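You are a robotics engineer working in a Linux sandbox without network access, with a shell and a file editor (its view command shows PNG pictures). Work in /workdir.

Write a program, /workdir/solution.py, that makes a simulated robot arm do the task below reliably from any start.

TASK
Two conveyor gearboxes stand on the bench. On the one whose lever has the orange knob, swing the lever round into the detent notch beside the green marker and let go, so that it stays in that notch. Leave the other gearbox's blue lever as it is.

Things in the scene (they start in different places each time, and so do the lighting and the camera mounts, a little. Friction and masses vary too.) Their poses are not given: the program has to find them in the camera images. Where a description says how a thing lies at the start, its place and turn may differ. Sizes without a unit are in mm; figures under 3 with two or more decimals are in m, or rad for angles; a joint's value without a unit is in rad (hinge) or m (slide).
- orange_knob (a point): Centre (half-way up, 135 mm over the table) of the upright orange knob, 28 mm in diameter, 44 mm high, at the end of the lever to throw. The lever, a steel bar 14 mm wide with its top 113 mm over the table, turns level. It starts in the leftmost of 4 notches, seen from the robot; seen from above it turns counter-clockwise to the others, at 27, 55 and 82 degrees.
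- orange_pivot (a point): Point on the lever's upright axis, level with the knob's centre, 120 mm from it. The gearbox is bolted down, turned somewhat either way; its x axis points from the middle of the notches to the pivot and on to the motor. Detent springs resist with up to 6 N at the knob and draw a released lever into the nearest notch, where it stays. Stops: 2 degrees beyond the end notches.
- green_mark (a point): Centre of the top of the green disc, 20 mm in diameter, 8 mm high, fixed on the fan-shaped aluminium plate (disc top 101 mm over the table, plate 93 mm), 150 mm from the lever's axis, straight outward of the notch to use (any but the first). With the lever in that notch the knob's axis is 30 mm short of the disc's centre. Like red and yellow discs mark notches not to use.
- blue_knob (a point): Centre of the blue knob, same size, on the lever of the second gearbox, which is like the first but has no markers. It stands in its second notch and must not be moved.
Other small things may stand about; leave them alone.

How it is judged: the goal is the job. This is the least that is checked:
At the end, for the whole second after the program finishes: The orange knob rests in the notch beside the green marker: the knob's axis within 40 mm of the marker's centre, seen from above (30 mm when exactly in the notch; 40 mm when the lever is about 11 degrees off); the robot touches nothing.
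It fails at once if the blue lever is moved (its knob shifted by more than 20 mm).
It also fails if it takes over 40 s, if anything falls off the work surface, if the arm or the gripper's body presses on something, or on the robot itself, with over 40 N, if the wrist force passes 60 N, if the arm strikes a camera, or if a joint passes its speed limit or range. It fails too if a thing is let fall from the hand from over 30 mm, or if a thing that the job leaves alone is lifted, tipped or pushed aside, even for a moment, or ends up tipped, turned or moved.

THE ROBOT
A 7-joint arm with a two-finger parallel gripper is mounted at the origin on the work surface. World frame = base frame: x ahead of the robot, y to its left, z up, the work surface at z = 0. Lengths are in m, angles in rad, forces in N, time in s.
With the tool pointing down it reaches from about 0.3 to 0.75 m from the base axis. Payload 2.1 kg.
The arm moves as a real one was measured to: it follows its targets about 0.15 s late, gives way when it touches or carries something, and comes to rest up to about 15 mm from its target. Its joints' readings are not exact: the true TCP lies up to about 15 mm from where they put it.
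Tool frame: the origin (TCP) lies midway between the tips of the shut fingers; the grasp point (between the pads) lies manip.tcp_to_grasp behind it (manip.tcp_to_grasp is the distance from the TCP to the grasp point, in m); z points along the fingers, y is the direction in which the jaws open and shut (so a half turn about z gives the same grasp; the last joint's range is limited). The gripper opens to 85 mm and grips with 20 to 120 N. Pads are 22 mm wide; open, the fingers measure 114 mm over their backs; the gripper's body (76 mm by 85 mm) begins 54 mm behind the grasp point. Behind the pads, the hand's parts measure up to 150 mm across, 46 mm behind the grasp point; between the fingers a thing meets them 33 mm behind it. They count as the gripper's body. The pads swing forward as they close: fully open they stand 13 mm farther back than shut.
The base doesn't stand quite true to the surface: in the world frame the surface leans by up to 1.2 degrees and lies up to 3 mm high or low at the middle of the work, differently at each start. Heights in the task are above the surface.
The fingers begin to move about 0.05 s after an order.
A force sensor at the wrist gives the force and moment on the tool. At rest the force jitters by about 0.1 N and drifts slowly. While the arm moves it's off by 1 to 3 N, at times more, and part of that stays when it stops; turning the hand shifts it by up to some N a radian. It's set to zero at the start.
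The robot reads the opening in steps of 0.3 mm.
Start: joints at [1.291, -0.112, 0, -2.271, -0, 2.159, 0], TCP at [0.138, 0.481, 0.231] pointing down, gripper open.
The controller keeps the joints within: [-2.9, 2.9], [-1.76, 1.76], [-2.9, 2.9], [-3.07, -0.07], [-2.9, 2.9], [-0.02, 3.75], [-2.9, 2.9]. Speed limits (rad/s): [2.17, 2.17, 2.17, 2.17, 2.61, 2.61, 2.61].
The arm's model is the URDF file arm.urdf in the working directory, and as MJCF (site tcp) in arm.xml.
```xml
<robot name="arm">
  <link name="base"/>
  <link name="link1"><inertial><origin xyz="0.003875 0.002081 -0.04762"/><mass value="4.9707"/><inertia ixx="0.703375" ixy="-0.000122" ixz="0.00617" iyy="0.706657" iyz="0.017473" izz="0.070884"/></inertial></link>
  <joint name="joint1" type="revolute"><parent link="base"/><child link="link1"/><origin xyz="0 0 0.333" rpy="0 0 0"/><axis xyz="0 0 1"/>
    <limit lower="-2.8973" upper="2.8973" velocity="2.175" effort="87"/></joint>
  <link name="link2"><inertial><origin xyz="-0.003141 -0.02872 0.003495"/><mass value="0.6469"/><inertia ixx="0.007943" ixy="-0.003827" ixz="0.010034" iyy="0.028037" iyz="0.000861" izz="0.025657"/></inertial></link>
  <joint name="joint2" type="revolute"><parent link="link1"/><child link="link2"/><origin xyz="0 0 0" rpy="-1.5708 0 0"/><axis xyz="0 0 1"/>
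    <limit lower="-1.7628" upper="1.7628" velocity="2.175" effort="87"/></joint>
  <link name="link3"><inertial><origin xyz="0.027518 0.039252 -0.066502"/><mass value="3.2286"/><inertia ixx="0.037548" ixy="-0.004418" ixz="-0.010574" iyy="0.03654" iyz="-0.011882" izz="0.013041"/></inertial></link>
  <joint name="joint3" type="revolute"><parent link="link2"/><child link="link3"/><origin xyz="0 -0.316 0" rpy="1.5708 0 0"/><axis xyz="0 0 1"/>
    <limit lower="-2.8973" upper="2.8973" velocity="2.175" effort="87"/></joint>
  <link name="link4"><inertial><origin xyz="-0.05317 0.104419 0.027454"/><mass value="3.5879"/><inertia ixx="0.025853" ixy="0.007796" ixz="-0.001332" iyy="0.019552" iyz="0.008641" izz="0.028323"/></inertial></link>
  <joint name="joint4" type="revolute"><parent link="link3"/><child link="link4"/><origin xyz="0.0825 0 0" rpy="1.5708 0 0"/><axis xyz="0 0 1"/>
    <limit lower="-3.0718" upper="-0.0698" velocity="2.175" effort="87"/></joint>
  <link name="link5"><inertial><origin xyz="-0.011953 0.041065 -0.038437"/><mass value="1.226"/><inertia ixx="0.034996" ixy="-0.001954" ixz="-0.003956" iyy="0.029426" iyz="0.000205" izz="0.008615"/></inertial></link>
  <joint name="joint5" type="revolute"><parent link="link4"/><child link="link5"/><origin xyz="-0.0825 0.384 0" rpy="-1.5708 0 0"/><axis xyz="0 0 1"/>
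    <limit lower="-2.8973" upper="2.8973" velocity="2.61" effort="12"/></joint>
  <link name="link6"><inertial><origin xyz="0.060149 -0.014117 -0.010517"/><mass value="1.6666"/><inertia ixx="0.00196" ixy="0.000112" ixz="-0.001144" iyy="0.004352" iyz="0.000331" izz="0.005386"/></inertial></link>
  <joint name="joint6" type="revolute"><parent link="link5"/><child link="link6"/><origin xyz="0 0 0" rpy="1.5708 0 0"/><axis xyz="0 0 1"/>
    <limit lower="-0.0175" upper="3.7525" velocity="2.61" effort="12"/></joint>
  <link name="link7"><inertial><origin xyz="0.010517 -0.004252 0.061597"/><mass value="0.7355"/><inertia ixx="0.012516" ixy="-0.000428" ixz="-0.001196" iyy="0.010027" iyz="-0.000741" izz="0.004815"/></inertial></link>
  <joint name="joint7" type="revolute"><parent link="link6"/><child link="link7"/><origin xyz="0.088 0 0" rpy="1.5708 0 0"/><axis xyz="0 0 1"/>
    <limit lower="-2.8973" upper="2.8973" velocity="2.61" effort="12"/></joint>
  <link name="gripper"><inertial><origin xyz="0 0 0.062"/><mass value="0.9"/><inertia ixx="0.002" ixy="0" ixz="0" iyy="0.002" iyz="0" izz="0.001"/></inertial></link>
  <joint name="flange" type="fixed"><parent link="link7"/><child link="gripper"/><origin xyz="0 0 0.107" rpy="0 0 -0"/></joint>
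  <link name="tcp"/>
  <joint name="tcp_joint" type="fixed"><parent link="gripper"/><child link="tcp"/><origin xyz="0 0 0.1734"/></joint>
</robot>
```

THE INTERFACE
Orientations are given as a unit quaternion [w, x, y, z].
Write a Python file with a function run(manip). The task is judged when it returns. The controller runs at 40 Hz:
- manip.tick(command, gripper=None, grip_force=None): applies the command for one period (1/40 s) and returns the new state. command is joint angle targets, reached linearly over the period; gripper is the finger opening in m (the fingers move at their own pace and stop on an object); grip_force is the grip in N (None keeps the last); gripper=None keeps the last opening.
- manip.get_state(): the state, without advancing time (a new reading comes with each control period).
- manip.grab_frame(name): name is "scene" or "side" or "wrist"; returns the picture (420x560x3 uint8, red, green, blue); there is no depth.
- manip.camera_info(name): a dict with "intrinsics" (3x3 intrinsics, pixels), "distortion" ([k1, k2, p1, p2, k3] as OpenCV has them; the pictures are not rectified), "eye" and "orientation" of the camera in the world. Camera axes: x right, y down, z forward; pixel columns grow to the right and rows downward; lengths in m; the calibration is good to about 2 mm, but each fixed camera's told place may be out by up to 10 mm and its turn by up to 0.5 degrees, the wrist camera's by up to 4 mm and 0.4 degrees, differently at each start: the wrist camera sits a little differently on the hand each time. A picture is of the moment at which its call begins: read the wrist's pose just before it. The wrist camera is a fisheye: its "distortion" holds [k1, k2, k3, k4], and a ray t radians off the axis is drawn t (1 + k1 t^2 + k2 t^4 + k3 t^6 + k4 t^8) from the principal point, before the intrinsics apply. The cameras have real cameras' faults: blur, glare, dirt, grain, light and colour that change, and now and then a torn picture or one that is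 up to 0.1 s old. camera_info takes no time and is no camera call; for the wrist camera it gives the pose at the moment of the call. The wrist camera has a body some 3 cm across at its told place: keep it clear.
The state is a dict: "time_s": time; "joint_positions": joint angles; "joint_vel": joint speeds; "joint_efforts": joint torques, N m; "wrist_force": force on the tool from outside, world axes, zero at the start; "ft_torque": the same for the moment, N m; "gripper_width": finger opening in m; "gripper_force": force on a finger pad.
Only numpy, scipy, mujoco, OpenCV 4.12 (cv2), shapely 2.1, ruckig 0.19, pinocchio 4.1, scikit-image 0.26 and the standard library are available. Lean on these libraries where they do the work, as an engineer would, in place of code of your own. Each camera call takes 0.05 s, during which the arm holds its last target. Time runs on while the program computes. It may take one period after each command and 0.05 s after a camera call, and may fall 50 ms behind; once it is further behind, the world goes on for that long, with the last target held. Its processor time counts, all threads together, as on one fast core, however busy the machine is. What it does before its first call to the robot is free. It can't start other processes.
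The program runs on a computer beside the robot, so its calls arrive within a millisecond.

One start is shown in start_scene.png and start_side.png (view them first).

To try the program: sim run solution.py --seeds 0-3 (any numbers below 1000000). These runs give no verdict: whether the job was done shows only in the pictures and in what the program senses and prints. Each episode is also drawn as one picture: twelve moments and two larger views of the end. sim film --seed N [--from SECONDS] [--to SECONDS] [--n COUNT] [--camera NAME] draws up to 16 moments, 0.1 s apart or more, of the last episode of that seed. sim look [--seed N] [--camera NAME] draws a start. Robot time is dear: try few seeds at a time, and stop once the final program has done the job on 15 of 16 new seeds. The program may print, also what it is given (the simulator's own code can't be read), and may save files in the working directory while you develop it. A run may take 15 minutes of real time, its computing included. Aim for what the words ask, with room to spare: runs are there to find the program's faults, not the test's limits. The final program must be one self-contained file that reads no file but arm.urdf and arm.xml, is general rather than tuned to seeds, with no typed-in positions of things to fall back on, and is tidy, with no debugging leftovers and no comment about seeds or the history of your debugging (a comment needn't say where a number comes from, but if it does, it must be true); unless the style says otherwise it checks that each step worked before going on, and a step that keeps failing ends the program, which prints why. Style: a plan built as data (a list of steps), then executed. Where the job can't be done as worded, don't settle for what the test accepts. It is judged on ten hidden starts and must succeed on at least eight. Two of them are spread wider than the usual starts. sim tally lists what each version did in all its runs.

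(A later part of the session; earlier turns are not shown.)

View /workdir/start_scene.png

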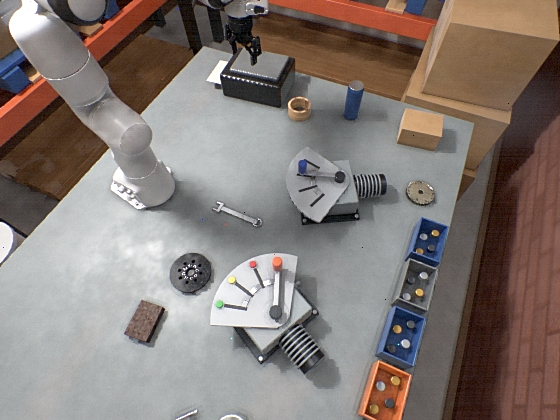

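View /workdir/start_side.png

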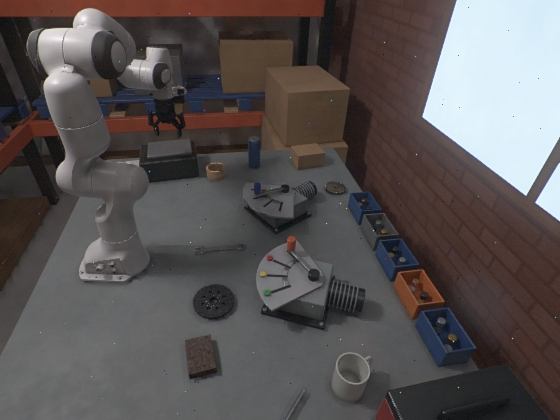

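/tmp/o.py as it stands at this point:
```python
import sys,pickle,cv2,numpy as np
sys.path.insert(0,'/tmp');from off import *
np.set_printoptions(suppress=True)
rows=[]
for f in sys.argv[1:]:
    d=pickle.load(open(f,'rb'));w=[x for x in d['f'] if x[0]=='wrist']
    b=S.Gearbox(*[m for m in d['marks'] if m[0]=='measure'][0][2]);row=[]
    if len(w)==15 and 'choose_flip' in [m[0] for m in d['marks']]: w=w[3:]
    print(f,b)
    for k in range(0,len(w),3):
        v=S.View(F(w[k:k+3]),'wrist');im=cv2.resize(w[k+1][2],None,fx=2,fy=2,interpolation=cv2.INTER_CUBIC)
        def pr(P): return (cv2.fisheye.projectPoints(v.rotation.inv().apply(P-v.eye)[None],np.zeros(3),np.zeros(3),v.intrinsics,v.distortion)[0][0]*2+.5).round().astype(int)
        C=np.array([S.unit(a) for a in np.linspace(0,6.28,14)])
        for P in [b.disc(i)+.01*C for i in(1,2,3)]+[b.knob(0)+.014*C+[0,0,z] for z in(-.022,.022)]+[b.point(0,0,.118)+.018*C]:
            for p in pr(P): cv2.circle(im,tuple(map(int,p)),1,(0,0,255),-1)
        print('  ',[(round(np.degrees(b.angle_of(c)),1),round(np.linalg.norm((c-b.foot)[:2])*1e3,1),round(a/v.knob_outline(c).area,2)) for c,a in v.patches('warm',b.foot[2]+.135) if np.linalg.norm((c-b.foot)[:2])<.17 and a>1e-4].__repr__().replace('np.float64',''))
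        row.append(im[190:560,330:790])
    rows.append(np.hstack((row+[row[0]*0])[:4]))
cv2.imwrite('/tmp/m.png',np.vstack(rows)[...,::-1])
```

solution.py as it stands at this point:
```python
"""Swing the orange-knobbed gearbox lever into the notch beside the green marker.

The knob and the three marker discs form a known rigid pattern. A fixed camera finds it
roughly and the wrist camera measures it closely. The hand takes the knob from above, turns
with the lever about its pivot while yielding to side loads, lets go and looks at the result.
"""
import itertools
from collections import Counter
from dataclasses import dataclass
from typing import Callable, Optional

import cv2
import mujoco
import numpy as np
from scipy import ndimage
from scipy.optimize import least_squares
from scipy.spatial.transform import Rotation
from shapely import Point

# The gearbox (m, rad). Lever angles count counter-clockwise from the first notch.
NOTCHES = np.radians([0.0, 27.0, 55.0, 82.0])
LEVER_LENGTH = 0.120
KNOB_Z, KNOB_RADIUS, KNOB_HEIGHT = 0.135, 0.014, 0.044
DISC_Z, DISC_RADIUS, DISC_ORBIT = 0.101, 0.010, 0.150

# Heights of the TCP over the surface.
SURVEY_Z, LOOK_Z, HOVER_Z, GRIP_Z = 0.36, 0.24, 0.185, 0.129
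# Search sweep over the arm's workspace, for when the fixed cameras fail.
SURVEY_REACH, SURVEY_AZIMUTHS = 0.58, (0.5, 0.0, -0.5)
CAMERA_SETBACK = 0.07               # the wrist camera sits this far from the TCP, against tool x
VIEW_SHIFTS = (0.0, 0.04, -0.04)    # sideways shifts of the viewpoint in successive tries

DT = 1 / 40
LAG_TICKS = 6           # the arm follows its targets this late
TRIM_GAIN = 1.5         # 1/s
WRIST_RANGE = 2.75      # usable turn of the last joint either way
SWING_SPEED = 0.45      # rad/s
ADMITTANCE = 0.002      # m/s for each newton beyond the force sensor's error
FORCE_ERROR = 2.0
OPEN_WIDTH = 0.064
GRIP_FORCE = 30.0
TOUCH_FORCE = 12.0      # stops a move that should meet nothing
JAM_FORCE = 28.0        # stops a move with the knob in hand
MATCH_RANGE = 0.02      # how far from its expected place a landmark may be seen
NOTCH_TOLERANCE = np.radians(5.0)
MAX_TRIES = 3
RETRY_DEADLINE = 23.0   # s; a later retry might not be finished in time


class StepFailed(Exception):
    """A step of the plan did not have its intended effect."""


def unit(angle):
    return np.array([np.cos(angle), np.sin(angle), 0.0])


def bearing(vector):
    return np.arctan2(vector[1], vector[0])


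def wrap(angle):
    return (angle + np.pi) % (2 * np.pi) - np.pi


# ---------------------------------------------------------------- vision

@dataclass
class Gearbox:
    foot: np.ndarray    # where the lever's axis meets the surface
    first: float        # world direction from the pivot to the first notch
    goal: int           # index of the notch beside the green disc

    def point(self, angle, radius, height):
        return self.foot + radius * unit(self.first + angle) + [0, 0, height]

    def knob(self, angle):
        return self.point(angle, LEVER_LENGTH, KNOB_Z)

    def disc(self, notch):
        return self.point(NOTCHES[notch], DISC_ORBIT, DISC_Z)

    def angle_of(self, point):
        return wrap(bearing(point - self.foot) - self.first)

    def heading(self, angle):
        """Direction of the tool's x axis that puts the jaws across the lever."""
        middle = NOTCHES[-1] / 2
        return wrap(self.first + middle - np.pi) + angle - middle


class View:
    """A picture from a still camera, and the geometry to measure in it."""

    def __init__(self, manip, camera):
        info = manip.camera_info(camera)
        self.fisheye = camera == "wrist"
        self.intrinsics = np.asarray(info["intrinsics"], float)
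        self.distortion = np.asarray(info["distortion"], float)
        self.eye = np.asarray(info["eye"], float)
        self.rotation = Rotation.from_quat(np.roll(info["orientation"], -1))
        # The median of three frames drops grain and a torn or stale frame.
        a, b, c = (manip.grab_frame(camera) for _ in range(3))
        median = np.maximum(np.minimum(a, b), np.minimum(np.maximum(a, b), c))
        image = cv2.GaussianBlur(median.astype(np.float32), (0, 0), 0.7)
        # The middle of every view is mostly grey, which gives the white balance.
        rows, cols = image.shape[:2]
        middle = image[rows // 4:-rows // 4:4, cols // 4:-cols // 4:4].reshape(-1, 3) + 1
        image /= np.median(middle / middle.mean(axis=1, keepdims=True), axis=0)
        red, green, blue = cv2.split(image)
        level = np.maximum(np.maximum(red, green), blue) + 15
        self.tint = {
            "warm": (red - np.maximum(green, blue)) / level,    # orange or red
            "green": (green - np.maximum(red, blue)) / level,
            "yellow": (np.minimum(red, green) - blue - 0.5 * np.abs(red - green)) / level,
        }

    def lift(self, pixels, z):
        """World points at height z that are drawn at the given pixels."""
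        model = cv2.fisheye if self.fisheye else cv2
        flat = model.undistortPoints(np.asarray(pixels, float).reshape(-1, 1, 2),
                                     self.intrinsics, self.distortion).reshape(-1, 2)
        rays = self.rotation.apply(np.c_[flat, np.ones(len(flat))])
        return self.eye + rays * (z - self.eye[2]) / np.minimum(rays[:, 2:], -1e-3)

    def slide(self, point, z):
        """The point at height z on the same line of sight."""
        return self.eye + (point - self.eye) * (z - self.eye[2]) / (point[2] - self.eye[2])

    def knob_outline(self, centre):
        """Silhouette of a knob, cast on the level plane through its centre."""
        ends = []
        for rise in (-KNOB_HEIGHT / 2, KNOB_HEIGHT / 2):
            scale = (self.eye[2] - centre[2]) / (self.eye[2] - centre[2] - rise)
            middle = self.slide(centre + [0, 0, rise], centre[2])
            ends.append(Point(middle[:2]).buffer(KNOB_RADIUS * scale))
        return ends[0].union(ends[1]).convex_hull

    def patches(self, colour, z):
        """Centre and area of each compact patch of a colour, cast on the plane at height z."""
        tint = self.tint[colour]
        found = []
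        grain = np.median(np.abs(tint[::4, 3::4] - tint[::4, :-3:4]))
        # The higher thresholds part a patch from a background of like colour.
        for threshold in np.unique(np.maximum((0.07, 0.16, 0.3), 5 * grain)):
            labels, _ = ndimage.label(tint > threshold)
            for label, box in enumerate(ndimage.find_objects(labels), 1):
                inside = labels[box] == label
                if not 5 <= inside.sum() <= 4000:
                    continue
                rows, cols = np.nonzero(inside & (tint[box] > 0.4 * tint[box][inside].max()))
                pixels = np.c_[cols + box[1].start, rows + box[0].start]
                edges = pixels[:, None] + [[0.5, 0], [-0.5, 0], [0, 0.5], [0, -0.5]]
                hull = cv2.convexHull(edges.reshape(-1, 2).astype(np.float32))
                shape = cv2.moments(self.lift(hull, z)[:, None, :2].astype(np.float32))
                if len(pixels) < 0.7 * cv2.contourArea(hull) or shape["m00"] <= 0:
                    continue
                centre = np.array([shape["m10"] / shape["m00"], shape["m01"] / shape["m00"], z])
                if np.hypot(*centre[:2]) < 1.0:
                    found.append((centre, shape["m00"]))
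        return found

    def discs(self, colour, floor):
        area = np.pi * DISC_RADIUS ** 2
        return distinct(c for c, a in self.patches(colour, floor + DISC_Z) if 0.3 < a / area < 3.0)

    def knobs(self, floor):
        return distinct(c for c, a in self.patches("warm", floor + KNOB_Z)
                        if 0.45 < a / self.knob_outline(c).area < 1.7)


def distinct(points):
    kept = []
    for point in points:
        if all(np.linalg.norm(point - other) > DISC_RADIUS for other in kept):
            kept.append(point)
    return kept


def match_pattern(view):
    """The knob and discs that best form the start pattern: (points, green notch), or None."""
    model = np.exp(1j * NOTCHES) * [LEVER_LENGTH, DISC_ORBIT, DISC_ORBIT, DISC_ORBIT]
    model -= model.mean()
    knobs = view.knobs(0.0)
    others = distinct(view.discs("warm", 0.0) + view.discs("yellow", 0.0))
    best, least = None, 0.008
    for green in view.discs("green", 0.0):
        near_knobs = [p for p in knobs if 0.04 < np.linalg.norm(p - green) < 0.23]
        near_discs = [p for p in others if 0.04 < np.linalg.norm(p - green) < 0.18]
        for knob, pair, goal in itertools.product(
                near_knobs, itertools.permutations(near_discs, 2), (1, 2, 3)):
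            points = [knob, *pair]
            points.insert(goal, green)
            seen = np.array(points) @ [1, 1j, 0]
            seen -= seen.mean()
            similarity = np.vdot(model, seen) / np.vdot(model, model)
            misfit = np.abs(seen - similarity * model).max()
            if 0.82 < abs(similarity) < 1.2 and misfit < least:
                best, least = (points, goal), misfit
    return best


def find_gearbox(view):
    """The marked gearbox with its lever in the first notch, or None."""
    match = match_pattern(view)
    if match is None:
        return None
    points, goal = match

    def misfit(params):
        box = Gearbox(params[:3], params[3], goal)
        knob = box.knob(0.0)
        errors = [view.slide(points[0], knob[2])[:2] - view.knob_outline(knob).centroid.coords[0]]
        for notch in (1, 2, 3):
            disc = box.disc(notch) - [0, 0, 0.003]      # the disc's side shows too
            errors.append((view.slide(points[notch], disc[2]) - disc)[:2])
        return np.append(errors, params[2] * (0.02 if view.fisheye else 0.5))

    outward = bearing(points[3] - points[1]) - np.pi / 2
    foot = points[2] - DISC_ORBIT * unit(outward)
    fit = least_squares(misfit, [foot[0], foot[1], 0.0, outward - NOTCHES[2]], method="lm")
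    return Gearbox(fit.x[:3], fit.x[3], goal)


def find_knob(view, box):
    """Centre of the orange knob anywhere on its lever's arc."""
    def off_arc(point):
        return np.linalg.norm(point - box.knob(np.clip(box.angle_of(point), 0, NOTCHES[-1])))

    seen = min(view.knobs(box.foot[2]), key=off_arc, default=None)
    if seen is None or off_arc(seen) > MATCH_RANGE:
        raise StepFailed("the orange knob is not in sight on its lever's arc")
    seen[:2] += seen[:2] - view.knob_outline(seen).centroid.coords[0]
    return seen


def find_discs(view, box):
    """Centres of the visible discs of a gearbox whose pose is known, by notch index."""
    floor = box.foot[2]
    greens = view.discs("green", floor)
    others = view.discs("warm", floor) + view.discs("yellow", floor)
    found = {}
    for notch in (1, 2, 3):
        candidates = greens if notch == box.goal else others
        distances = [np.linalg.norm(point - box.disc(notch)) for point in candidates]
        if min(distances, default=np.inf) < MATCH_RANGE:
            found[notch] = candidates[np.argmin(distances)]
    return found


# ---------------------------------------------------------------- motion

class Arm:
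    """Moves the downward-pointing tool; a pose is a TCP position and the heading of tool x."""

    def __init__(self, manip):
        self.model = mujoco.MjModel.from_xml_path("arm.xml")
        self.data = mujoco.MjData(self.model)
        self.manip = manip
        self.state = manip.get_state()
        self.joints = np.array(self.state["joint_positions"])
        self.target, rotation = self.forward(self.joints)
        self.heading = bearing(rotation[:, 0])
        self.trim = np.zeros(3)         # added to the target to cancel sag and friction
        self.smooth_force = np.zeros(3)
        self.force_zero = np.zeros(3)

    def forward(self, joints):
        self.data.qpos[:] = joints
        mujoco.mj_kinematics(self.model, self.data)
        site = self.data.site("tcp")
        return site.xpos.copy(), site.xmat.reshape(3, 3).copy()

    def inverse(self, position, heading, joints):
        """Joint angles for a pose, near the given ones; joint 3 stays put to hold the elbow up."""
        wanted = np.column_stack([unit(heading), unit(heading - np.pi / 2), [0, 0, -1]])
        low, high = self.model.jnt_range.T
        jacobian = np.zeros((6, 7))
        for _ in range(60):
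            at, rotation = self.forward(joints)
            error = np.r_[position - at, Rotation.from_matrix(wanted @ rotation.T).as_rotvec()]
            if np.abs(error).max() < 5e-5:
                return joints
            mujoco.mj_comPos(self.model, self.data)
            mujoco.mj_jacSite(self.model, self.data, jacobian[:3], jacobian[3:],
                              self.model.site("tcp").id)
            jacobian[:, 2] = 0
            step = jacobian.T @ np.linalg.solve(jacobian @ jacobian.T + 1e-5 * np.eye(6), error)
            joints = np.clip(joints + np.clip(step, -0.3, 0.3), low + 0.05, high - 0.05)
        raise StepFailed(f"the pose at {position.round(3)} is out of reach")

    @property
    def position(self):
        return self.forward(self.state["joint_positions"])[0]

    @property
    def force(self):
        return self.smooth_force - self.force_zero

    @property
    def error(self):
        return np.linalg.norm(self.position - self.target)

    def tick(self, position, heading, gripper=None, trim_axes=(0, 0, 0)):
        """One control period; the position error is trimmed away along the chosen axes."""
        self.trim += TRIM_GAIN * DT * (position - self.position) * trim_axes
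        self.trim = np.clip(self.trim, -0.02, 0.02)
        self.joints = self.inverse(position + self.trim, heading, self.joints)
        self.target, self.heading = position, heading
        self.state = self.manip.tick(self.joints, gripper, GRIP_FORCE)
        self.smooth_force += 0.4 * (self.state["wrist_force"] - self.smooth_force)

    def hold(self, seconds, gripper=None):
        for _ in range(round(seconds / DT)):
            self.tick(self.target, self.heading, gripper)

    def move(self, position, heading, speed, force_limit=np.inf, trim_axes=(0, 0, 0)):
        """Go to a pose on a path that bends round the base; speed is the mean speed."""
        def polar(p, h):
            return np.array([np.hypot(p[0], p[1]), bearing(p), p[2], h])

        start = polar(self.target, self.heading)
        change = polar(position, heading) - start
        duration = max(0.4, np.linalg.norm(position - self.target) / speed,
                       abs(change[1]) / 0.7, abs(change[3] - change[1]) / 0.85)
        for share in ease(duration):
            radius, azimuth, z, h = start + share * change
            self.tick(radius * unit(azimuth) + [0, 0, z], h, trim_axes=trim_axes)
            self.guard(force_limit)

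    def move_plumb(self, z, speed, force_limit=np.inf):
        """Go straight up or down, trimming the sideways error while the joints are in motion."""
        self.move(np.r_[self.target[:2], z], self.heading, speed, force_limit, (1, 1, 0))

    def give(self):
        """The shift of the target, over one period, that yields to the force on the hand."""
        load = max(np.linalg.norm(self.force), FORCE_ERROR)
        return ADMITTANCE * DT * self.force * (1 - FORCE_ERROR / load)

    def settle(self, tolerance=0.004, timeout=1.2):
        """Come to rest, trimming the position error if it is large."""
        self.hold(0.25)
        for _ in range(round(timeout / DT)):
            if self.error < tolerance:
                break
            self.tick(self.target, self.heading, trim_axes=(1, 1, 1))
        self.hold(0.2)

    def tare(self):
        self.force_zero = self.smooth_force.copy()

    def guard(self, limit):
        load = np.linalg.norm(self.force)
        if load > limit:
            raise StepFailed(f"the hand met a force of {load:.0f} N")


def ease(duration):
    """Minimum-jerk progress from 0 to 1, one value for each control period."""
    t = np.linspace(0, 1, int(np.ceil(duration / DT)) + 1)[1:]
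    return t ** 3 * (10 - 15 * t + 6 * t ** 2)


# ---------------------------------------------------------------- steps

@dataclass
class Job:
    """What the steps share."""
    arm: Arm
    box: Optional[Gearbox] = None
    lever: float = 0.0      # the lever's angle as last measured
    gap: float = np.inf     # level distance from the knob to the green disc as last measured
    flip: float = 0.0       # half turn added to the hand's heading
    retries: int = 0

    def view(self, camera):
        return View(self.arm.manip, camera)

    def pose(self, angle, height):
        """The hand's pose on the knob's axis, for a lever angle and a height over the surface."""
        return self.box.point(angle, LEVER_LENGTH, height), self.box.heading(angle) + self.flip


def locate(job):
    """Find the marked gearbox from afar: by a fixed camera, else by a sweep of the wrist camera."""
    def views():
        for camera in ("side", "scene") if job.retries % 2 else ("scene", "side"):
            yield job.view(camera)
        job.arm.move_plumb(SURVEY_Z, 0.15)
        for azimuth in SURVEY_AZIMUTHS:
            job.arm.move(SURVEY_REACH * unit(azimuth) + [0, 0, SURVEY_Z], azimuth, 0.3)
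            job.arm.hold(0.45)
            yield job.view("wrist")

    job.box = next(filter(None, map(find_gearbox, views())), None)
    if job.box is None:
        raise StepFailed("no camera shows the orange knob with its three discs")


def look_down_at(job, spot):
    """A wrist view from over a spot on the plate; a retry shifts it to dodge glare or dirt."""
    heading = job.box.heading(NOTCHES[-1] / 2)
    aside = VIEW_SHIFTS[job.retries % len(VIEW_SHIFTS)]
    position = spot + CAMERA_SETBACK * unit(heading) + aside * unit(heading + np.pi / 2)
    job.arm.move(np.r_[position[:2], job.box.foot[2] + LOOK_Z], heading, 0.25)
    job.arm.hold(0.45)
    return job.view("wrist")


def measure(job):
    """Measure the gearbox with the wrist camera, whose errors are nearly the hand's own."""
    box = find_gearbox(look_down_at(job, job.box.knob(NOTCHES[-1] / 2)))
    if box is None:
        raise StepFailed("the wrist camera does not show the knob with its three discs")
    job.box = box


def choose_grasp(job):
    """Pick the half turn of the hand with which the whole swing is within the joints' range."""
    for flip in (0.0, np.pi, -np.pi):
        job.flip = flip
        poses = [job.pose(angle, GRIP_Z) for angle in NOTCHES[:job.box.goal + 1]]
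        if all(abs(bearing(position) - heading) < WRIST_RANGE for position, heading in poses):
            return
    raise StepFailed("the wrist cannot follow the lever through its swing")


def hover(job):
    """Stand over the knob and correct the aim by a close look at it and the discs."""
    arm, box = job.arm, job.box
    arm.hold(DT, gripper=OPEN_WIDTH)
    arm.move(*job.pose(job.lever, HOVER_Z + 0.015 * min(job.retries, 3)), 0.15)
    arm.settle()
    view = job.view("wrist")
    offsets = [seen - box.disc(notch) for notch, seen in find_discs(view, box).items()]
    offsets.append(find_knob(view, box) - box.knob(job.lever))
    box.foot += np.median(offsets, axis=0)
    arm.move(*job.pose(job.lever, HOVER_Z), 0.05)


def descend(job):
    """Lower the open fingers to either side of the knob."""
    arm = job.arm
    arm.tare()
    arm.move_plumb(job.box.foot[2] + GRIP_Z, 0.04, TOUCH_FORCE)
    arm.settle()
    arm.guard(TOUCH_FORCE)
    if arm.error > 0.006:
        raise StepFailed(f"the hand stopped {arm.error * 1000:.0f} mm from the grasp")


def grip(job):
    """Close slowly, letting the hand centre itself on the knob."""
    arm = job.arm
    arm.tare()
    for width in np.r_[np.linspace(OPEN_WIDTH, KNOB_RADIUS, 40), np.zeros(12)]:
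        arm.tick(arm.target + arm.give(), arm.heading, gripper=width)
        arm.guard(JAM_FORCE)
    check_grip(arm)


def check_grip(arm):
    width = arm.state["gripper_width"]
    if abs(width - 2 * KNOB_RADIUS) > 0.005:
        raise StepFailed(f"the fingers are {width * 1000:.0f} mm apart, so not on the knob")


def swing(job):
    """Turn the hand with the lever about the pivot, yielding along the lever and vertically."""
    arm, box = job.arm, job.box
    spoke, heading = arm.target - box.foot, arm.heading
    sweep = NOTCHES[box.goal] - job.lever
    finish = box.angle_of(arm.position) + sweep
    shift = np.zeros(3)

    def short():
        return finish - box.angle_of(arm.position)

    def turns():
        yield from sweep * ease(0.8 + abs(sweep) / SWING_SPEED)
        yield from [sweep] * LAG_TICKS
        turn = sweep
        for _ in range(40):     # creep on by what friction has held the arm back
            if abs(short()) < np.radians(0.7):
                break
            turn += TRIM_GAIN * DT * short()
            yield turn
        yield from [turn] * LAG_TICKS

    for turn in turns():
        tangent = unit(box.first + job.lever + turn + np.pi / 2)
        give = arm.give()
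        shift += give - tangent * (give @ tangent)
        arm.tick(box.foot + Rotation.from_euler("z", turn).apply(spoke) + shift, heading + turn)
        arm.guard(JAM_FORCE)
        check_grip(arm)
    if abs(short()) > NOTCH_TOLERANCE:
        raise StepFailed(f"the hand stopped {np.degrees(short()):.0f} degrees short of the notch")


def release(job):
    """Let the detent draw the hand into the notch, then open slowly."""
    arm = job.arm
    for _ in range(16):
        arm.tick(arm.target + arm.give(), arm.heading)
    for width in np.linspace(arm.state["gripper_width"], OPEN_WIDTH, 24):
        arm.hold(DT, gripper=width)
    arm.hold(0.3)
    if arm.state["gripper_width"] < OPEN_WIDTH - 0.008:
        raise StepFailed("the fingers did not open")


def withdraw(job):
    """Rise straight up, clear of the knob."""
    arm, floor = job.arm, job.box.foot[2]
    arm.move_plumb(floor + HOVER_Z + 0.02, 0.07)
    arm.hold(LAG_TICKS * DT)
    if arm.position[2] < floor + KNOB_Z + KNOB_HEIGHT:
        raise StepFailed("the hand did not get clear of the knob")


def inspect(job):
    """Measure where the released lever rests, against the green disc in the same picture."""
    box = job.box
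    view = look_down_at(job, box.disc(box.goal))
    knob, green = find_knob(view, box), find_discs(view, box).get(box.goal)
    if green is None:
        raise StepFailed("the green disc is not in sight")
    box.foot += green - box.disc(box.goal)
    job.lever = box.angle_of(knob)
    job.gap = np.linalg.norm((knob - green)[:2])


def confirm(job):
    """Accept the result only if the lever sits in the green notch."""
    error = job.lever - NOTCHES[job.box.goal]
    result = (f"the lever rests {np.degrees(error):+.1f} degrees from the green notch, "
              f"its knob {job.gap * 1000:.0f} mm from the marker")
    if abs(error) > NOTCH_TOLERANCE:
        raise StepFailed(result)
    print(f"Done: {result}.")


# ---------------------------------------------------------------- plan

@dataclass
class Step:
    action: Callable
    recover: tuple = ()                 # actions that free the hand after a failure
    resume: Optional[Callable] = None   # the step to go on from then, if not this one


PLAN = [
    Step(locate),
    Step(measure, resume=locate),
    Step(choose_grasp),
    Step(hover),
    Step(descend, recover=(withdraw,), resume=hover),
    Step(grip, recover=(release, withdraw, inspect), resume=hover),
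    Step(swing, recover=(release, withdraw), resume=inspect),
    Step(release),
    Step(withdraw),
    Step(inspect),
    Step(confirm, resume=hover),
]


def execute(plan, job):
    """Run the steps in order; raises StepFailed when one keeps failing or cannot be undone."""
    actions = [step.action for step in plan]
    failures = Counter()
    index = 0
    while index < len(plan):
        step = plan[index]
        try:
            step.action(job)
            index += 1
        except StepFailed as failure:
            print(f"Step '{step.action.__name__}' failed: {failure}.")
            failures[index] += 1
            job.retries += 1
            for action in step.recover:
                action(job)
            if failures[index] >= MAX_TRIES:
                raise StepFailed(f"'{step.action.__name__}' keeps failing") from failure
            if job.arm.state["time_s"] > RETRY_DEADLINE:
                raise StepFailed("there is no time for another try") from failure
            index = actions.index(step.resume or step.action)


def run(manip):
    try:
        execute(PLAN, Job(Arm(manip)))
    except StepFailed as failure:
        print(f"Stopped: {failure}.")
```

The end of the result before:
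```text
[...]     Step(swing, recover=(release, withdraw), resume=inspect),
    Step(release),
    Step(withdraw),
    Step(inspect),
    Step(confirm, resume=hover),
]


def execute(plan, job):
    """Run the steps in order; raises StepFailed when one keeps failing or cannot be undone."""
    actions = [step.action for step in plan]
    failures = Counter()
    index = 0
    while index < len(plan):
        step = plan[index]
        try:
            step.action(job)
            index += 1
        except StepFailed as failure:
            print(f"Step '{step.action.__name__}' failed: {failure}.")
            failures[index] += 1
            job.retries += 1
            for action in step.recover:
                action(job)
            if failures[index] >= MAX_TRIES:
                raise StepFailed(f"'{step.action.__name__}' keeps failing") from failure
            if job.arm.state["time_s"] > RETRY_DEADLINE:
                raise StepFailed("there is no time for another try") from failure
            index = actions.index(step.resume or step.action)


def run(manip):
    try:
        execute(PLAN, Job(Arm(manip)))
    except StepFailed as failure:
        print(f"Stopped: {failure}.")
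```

```bash
cd /workdir; cat > /tmp/t.py <<'E'
import sys,pickle,numpy as np,mujoco,cv2
sys.path.insert(0,'.');import solution as S
M=mujoco.MjModel.from_xml_path('arm.xml');D=mujoco.MjData(M)
def fk(q): D.qpos[:]=q;mujoco.mj_kinematics(M,D);return D.site_xpos[0].copy(),D.site_xmat[0].reshape(3,3)[:,0].copy()
rows=[]
for f in sys.argv[1:]:
    d=pickle.load(open(f,'rb'));m={x[0]:x for x in d['marks']};b=S.Gearbox(*m['grip'][2])
    im=np.full((300,1000,3),255,np.uint8);cv2.line(im,(0,150),(1000,150),0)
    for n in (0,27,55):cv2.line(im,(80+n*15,0),(80+n*15,300),0)
    for i in range(m['descend'][1],m['release'][1]):
        s=d['log'][i][1];p,x=fk(s['joint_positions']);a=b.angle_of(p)
        F=(s['wrist_force']-d['log'][m['descend'][1]][1]['wrist_force'])@S.unit(b.first+a+np.pi/2)
        cv2.circle(im,(int(80+np.degrees(a)*15),int(150-25*F)),2,(0,0,255) if i>m['swing'][1] else (255,0,0),-1)
        if i in(m['descend'][1],m['grip'][1],m['swing'][1],m['release'][1]-1):print(np.degrees([a,S.wrap(S.bearing(x)-b.heading(a))]).round(1),F.round(1))
    rows.append(im);print()
cv2.imwrite('/tmp/f.png',np.vstack(rows))
E
python3 /tmp/t.py data/r_1799216931920294349.pkl data/r_1799216935056994244.pkl; python3 /tmp/o.py data/r_1799216931920294349.pkl data/r_1799216935056994244.pkl >/dev/null
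```

View /tmp/f.png

View /tmp/m.png

```text
[-0.9  2.2] 0.0
[-1.2  2.2] 1.1
[53.3  2.2] -0.8
[53.6  1.9] -0.4

[-0.6  1.8] 0.0
[-1.1  2.1] 1.3
[53.5  1.8] 0.5
[53.5  1.8] 0.5
```

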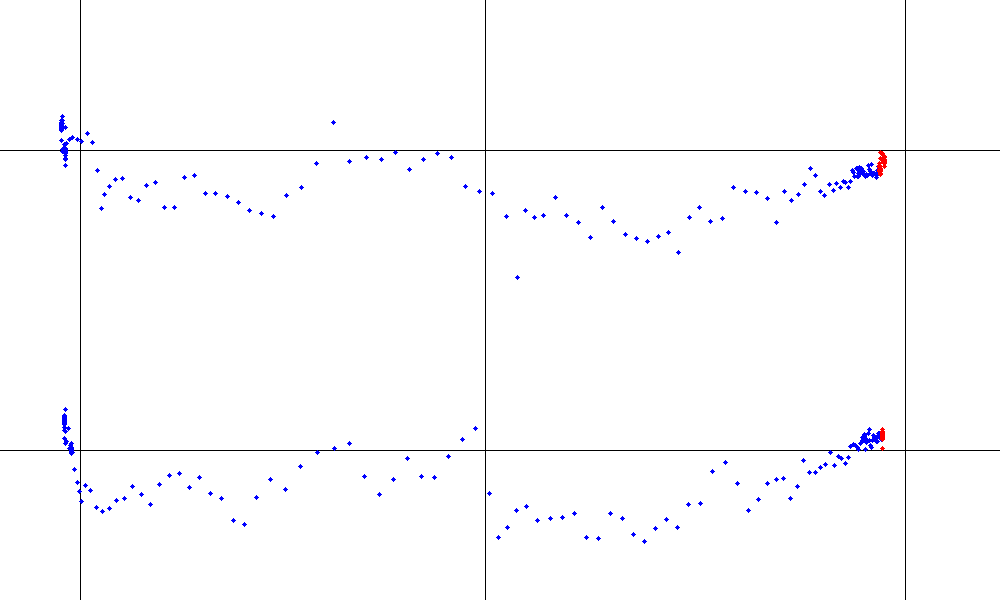

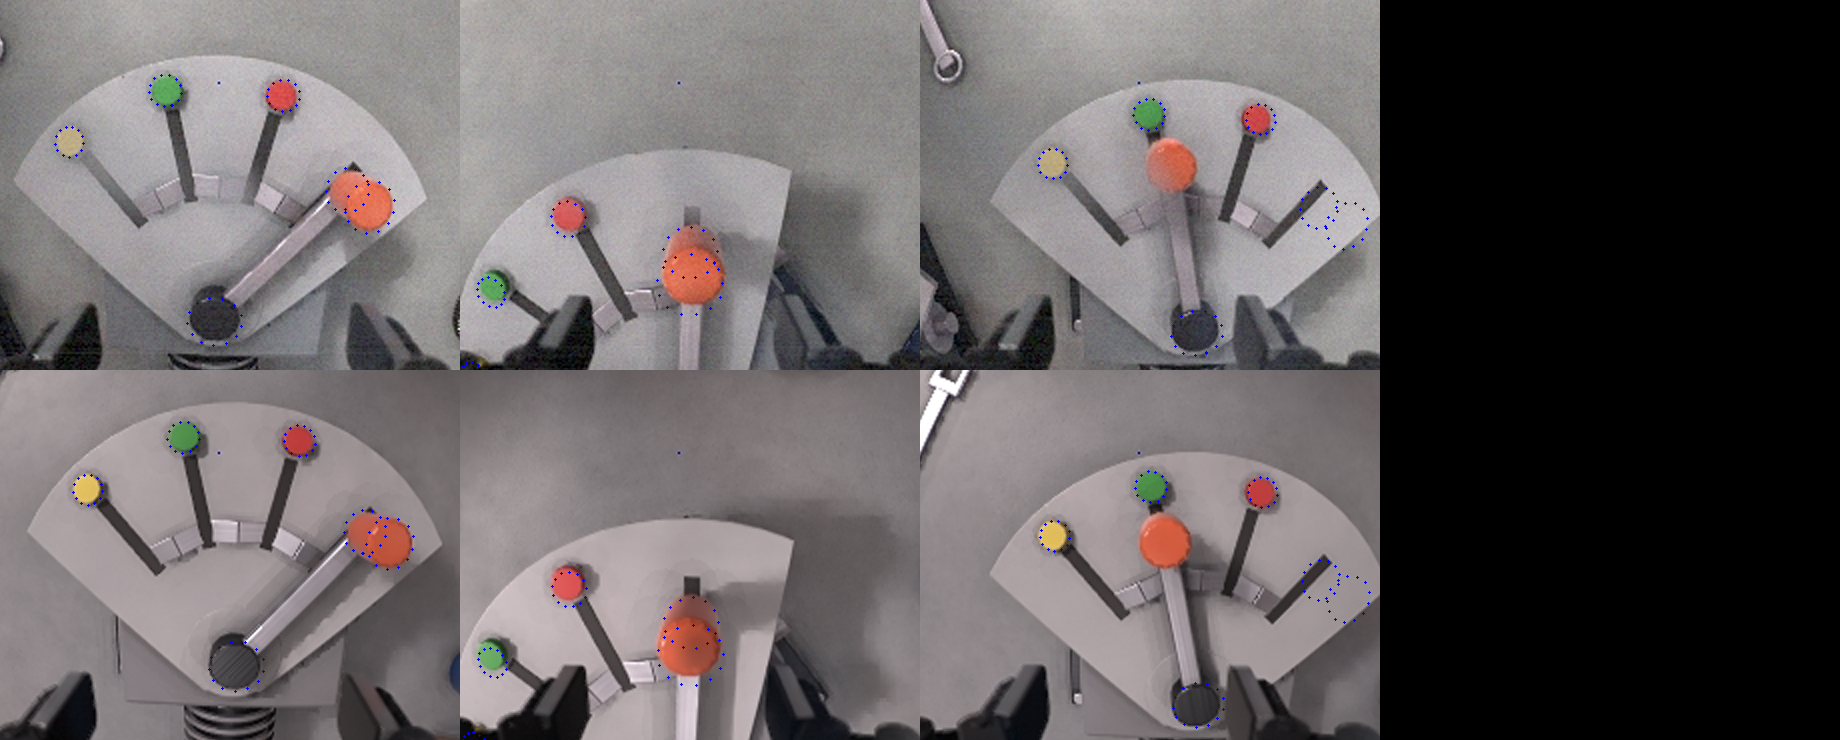

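```bash
cd /workdir; python3 - <<'E'
s=open('solution.py').read()
def rep(a,b):
    global s
    assert a in s,a
    s=s.replace(a,b)
rep("    finish = box.angle_of(arm.position) + sweep\n","")
rep("return finish - box","return NOTCHES[box.goal] - box")
rep("        wanted = np.column_stack([unit(heading), unit(heading - np.pi / 2), [0, 0, -1]])\n","        wanted = tool_rotation(position, heading)\n")
rep('''class Arm:
''','''def tool_rotation(position, heading):
    """The tool points down, leaning outward only where the elbow would have to straighten."""
    stretch = np.hypot(np.hypot(*position[:2]) - WRIST_OFFSET, position[2] + HAND_LENGTH - SHOULDER_Z)
    lean = np.clip((stretch - MAX_STRETCH) / HAND_LENGTH, 0.0, 0.35)
    down = np.column_stack([unit(heading), unit(heading - np.pi / 2), [0, 0, -1]])
    return Rotation.from_rotvec(lean * unit(bearing(position) - np.pi / 2)).as_matrix() @ down


class Arm:
''')
rep('''DT = 1 / 40
''','''# The arm.
SHOULDER_Z, WRIST_OFFSET, HAND_LENGTH = 0.333, 0.088, 0.280
MAX_STRETCH = 0.69      # from shoulder to wrist, with the elbow still bent
MAX_JOINT_SPEED = 1.7   # rad/s
DT = 1 / 40
''')
rep('''        """One control period; the position error is trimmed away along the chosen axes."""''','''        """One step, slowed if the joints need it; trims the position error on the chosen axes."""''')
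rep('''        self.joints = self.inverse(position + self.trim, heading, self.joints)
        self.target, self.heading = position, heading
        self.state = self.manip.tick(self.joints, gripper, GRIP_FORCE)
''','''        joints = self.inverse(position + self.trim, heading, self.joints)
        periods = 1 + int(np.abs(joints - self.joints).max() / (MAX_JOINT_SPEED * DT))
        for command in np.linspace(self.joints, joints, periods + 1)[1:]:
            self.state = self.manip.tick(command, gripper, GRIP_FORCE)
        self.joints, self.target, self.heading = joints, position, heading
''')
open('solution.py','w').write(s)
E
cat > /tmp/k.py <<'E'
import sys,numpy as np
sys.path.insert(0,'.');import solution as S
class K:
    def __init__(s): s.q=np.array([1.291,-.112,0,-2.271,0,2.159,0]);s.t=0;s.v=0;s.w=.085
    def get_state(s): return dict(joint_positions=s.q,wrist_force=np.zeros(3),gripper_width=s.w,time_s=s.t)
    def tick(s,q,g,f):
        s.v=max(s.v,abs(q-s.q).max()*40);s.q=q;s.t+=.025
        if g is not None:s.w=max(g,.028)
        return s.get_state()
S.Job.view=lambda *a:None
n=0;T=V=0
for x in(.45,.72):
 for y in(-.4,.1,.38):
  for yaw in(-65,0,65):
    k=K();j=S.Job(S.Arm(k),S.Gearbox(np.array([x,y,.01]),np.radians(180+yaw-41),3))
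    try:
        S.look_down_at(j,j.box.knob(.715));S.choose_grasp(j);j.arm.move(*j.pose(0,S.HOVER_Z),.15)
        for f in(S.descend,S.grip,S.swing,S.release,S.withdraw):f(j)
        S.look_down_at(j,j.box.disc(3));n+=1;T=max(T,k.t);V=max(V,k.v)
    except S.StepFailed as e: print(x,y,yaw,e,[round(np.hypot(*j.box.knob(a)[:2]),2) for a in (0,1.43)])
print(n,T,V)
E
python3 /tmp/k.py
```

```text
0.72 -0.4 65 the pose at [ 0.732 -0.519  0.139] is out of reach [np.float64(0.76), np.float64(0.91)]
0.72 0.38 -65 the pose at [0.748 0.488 0.201] is out of reach [np.float64(0.9), np.float64(0.75)]
16 16.825000000000113 1.5890126956554163
```

```bash
cd /workdir; sim run solution.py --seeds 100-107
```

```text
seed 100: ran (18.9 s, 0.07 s of it while the program computed)
  peaks (forces smoothed over 0.04 s; joint_speed as a share of its limit): {'wrist_N': 4.74, 'joint_speed': 0.57}
  printed:
    Done: the lever rests -0.6 degrees from the green notch, its knob 30 mm from the marker.
seed 101: ran (18.35 s, 0.05 s of it while the program computed)
  peaks (forces smoothed over 0.04 s; joint_speed as a share of its limit): {'wrist_N': 5.73, 'joint_speed': 0.57}
  printed:
    Done: the lever rests -0.9 degrees from the green notch, its knob 28 mm from the marker.
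seed 102: ran (16.85 s)
  peaks (forces smoothed over 0.04 s; joint_speed as a share of its limit): {'wrist_N': 4.41, 'joint_speed': 0.58}
  printed:
    Done: the lever rests -0.7 degrees from the green notch, its knob 29 mm from the marker.
seed 103: ran (19.37 s, 0.05 s of it while the program computed)
  peaks (forces smoothed over 0.04 s; joint_speed as a share of its limit): {'wrist_N': 6.88, 'joint_speed': 0.57}
  printed:
    Done: the lever rests -0.9 degrees from the green notch, its knob 30 mm from the marker.
seed 104: ran (18.35 s)
  peaks (forces smoothed over 0.04 s; joint_speed as a share of its limit): {'wrist_N': 4.78, 'joint_speed': 0.58}
  printed:
    Done: the lever rests -0.1 degrees from the green notch, its knob 28 mm from the marker.
seed 105: ran (18.42 s)
  peaks (forces smoothed over 0.04 s; joint_speed as a share of its limit): {'wrist_N': 6.01, 'joint_speed': 0.58}
  printed:
    Done: the lever rests -1.8 degrees from the green notch, its knob 30 mm from the marker.
seed 106: ran (19.27 s)
  peaks (forces smoothed over 0.04 s; joint_speed as a share of its limit): {'wrist_N': 6.25, 'joint_speed': 0.58}
  printed:
    Done: the lever rests -1.5 degrees from the green notch, its knob 29 mm from the marker.
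seed 107: ran (17.96 s, 0.06 s of it while the program computed)
  peaks (forces smoothed over 0.04 s; joint_speed as a share of its limit): {'wrist_N': 5.4, 'joint_speed': 0.57}
  printed:
    Done: the lever rests -0.8 degrees from the green notch, its knob 30 mm from the marker.
seed 100 drawn, picture: /workdir/pics/film_28_100.png
seed 101 drawn, picture: /workdir/pics/film_28_101.png
seed 102 drawn, picture: /workdir/pics/film_28_102.png
seed 103 drawn, picture: /workdir/pics/film_28_103.png
seed 104 drawn, picture: /workdir/pics/film_28_104.png
seed 105 drawn, picture: /workdir/pics/film_28_105.png
seed 106 drawn, picture: /workdir/pics/film_28_106.png
seed 107 drawn, picture: /workdir/pics/film_28_107.png
8 run
```

```bash
cd /workdir; sim run solution.py --seeds 108-115 | grep -v drawn; python3 -c "
import cv2,glob,numpy as np
for n,r in(('a',range(100,108)),('b',range(108,116))):
    t=[]
    for s in r:
        im=cv2.imread(glob.glob(f'pics/film_*_{s}.png')[0]);x=np.hstack([cv2.resize(im[790:990,200:420],(374,340)),im[760:1100,800:1140]]);cv2.putText(x,str(s),(5,25),0,.8,(0,0,255),2);t.append(x)
    cv2.imwrite(f'/tmp/{n}.png',np.vstack([np.hstack(t[i:i+2]) for i in range(0,8,2)]))"; sim tally
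```

View /tmp/a.png

View /tmp/b.png

```text
seed 108: ran (18.32 s, 0.05 s of it while the program computed)
  peaks (forces smoothed over 0.04 s; joint_speed as a share of its limit): {'wrist_N': 3.75, 'joint_speed': 0.57}
  printed:
    Done: the lever rests -0.4 degrees from the green notch, its knob 28 mm from the marker.
seed 109: ran (18.95 s)
  peaks (forces smoothed over 0.04 s; joint_speed as a share of its limit): {'wrist_N': 6.25, 'joint_speed': 0.57}
  printed:
    Done: the lever rests -1.3 degrees from the green notch, its knob 30 mm from the marker.
seed 110: ran (15.55 s)
  peaks (forces smoothed over 0.04 s; joint_speed as a share of its limit): {'wrist_N': 3.76, 'joint_speed': 0.58}
  printed:
    Done: the lever rests +0.1 degrees from the green notch, its knob 29 mm from the marker.
seed 111: ran (17.02 s, 0.05 s of it while the program computed)
  peaks (forces smoothed over 0.04 s; joint_speed as a share of its limit): {'wrist_N': 5.35, 'joint_speed': 0.57}
  printed:
    Done: the lever rests -0.4 degrees from the green notch, its knob 29 mm from the marker.
seed 112: ran (18.8 s)
  peaks (forces smoothed over 0.04 s; joint_speed as a share of its limit): {'wrist_N': 6.25, 'joint_speed': 0.56}
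  printed:
    Done: the lever rests -0.9 degrees from the green notch, its knob 31 mm from the marker.
seed 113: ran (15.17 s)
  peaks (forces smoothed over 0.04 s; joint_speed as a share of its limit): {'wrist_N': 3.65, 'joint_speed': 0.57}
  printed:
    Done: the lever rests -1.2 degrees from the green notch, its knob 30 mm from the marker.
seed 114: ran (17.4 s)
  peaks (forces smoothed over 0.04 s; joint_speed as a share of its limit): {'wrist_N': 6.04, 'joint_speed': 0.55}
  printed:
    Done: the lever rests -1.2 degrees from the green notch, its knob 30 mm from the marker.
seed 115: ran (17.92 s, 0.07 s of it while the program computed)
  peaks (forces smoothed over 0.04 s; joint_speed as a share of its limit): {'wrist_N': 5.04, 'joint_speed': 0.58}
  printed:
    Done: the lever rests -0.6 degrees from the green notch, its knob 30 mm from the marker.
8 run
version 1, probe.py: 8 runs, on seeds 0-7; peak wrist force 0 N, highest fall 0 mm, largest shift of a thing to be left alone 0 mm
version 2, dev.py: 3 runs, on seeds 3-5; peak wrist force 2 N, highest fall 0 mm, largest shift of a thing to be left alone 0 mm
version 3, dev.py: 2 runs, on seeds 4-5; peak wrist force 9 N, highest fall 0 mm, largest shift of a thing to be left alone 0 mm
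version 4, fa.py: 1 runs, on seeds 2; peak wrist force 6 N, highest fall 0 mm, largest shift of a thing to be left alone 0 mm
version 5, fb.py: 1 runs, on seeds 6; peak wrist force 6 N, highest fall 0 mm, largest shift of a thing to be left alone 0 mm
version 6, dev.py: 2 runs, on seeds 0-1; peak wrist force 10 N, highest fall 0 mm, largest shift of a thing to be left alone 0 mm
version 7, dev.py: 3 runs, on seeds 6-8; peak wrist force 6 N, highest fall 0 mm, largest shift of a thing to be left alone 0 mm
version 8, solution.py as it stands: 16 runs, on seeds 100-115; peak wrist force 7 N, highest fall 0 mm, largest shift of a thing to be left alone 0 mm
```

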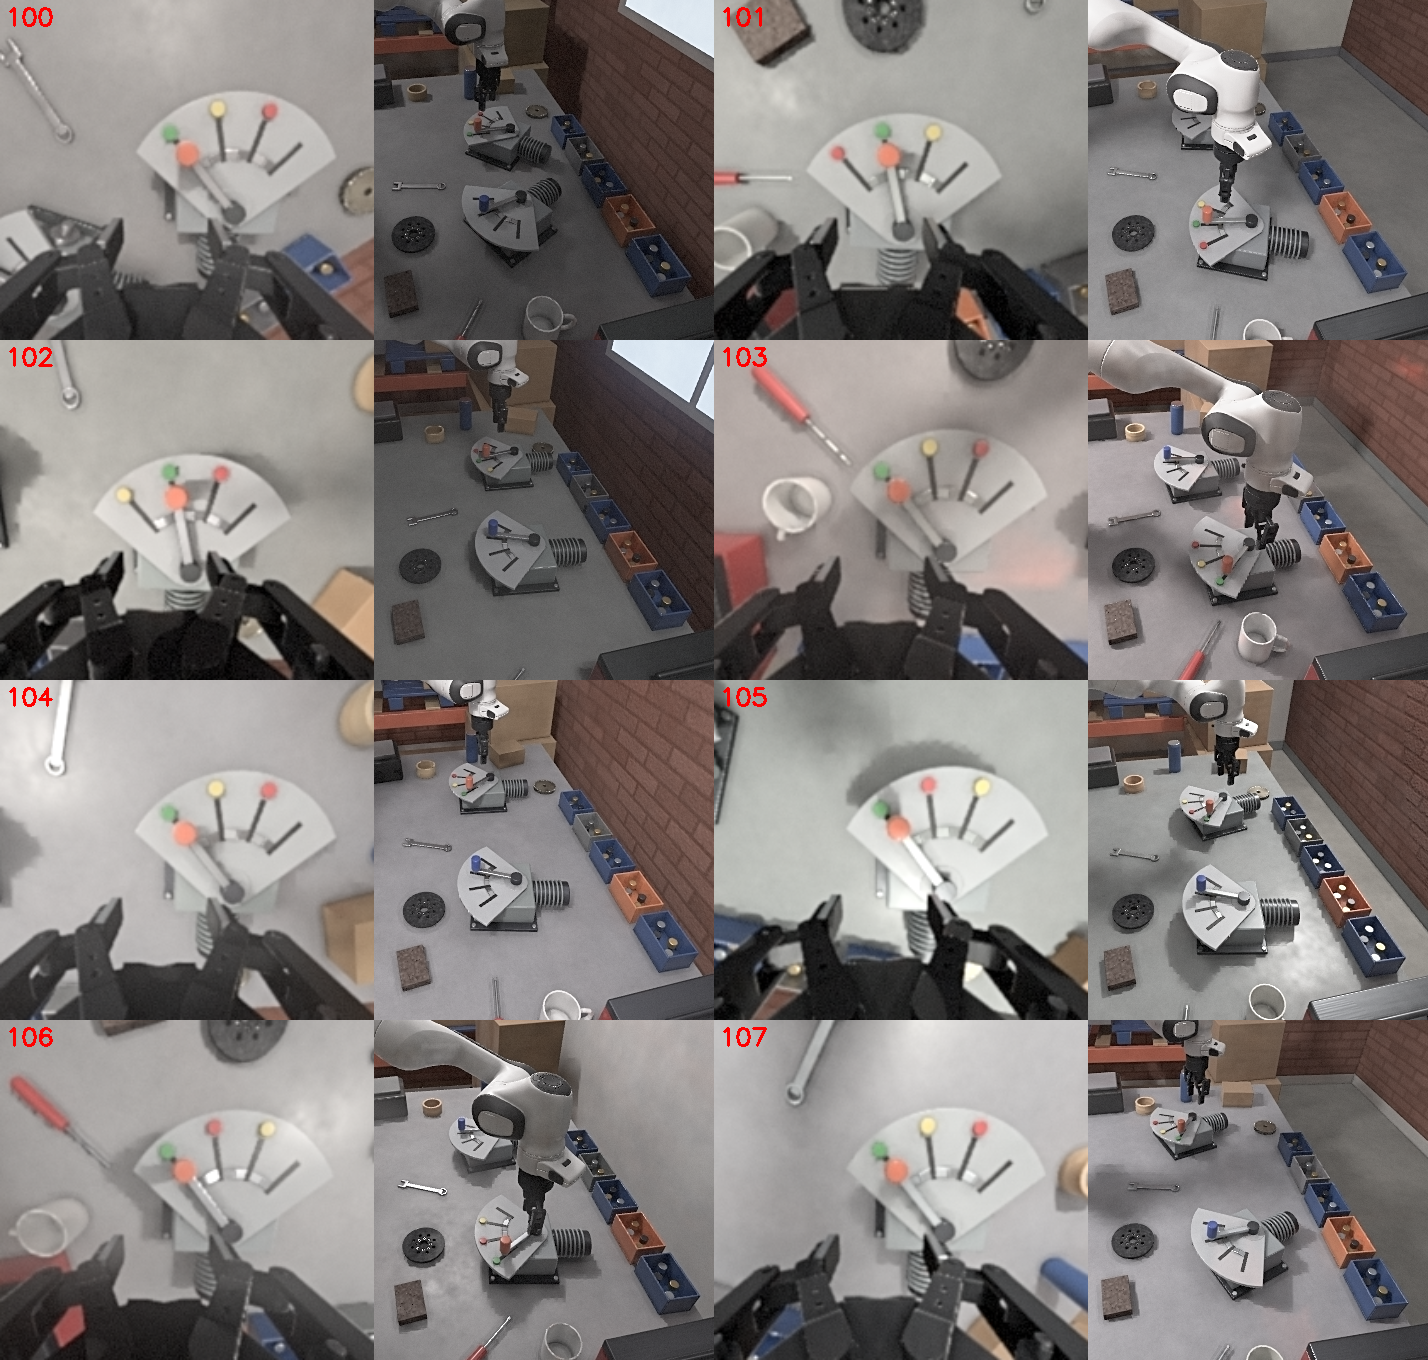

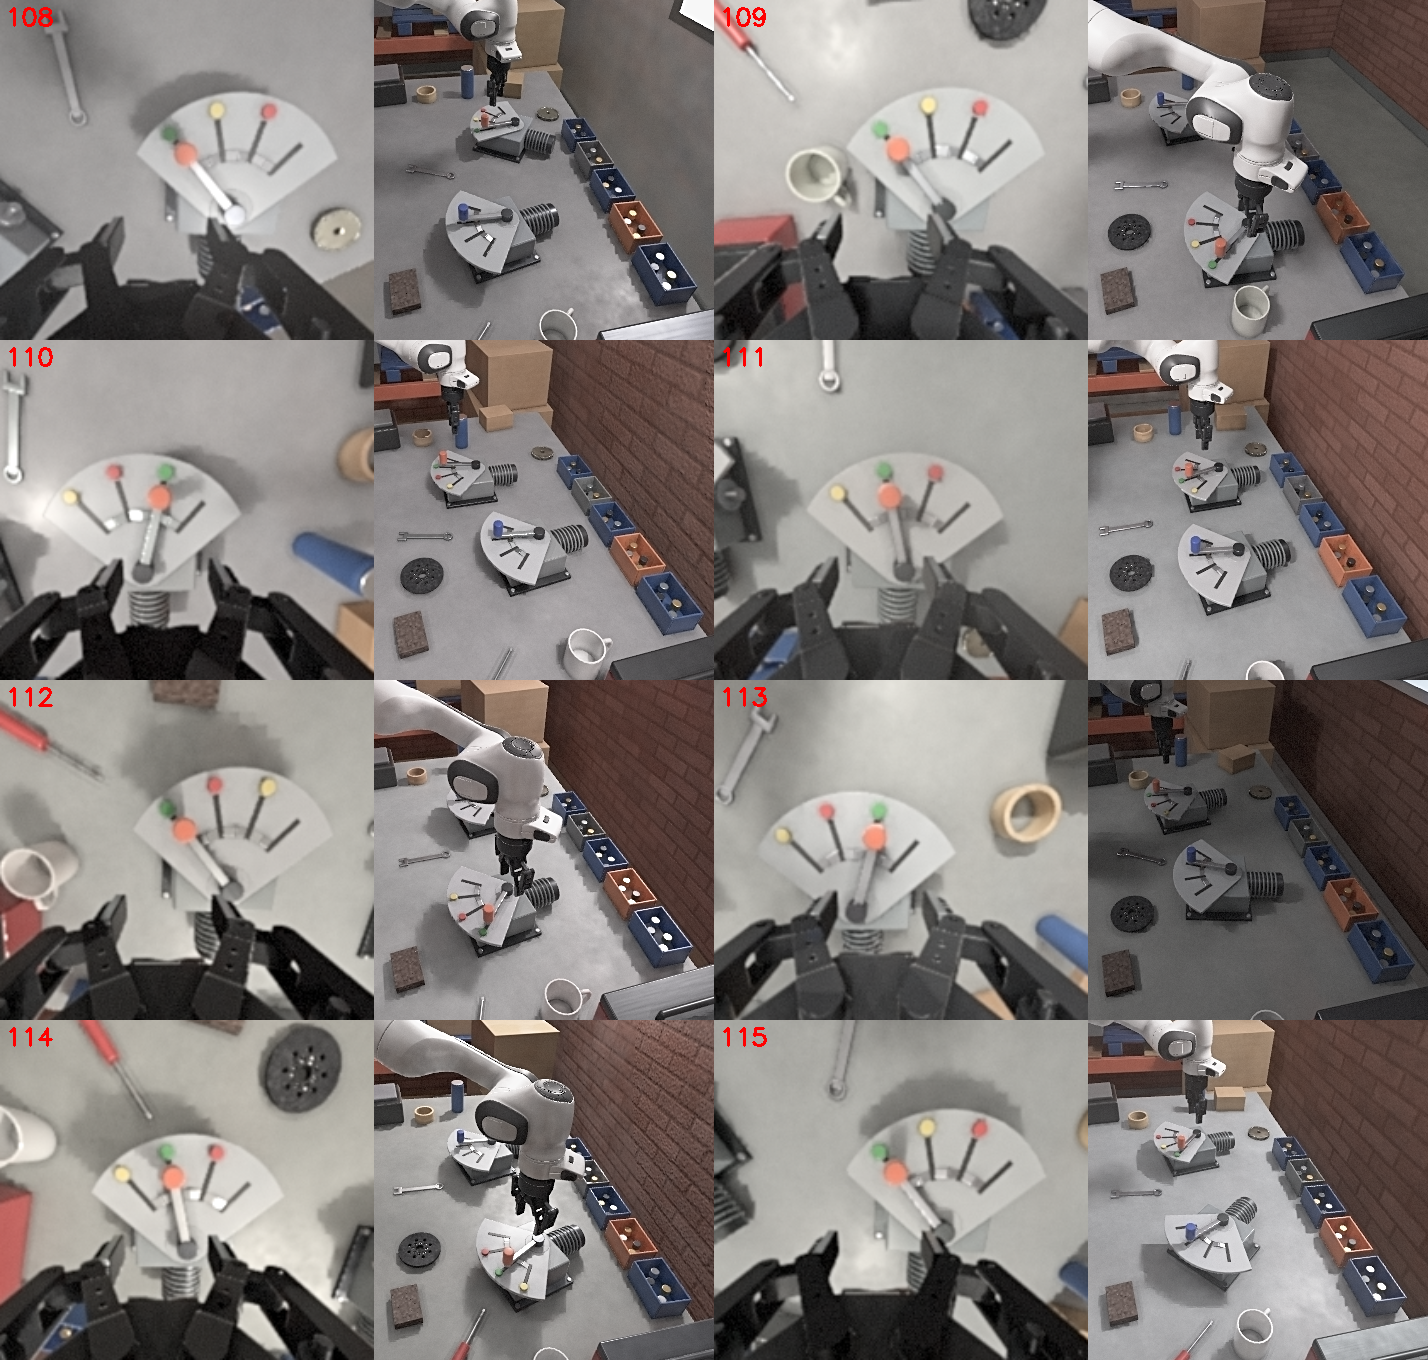

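```bash
cd /workdir; rm -rf probe.py dev.py dev_tail.py fa.py fb.py data __pycache__; grep -n -i -E "seed|pickle|debug|open\(" solution.py; ls; sim tally | tail -1
```

```text
arm.urdf
arm.xml
pics
solution.py
start_scene.png
start_side.png
version 8, solution.py as it stands: 16 runs, on seeds 100-115; peak wrist force 7 N, highest fall 0 mm, largest shift of a thing to be left alone 0 mm
```

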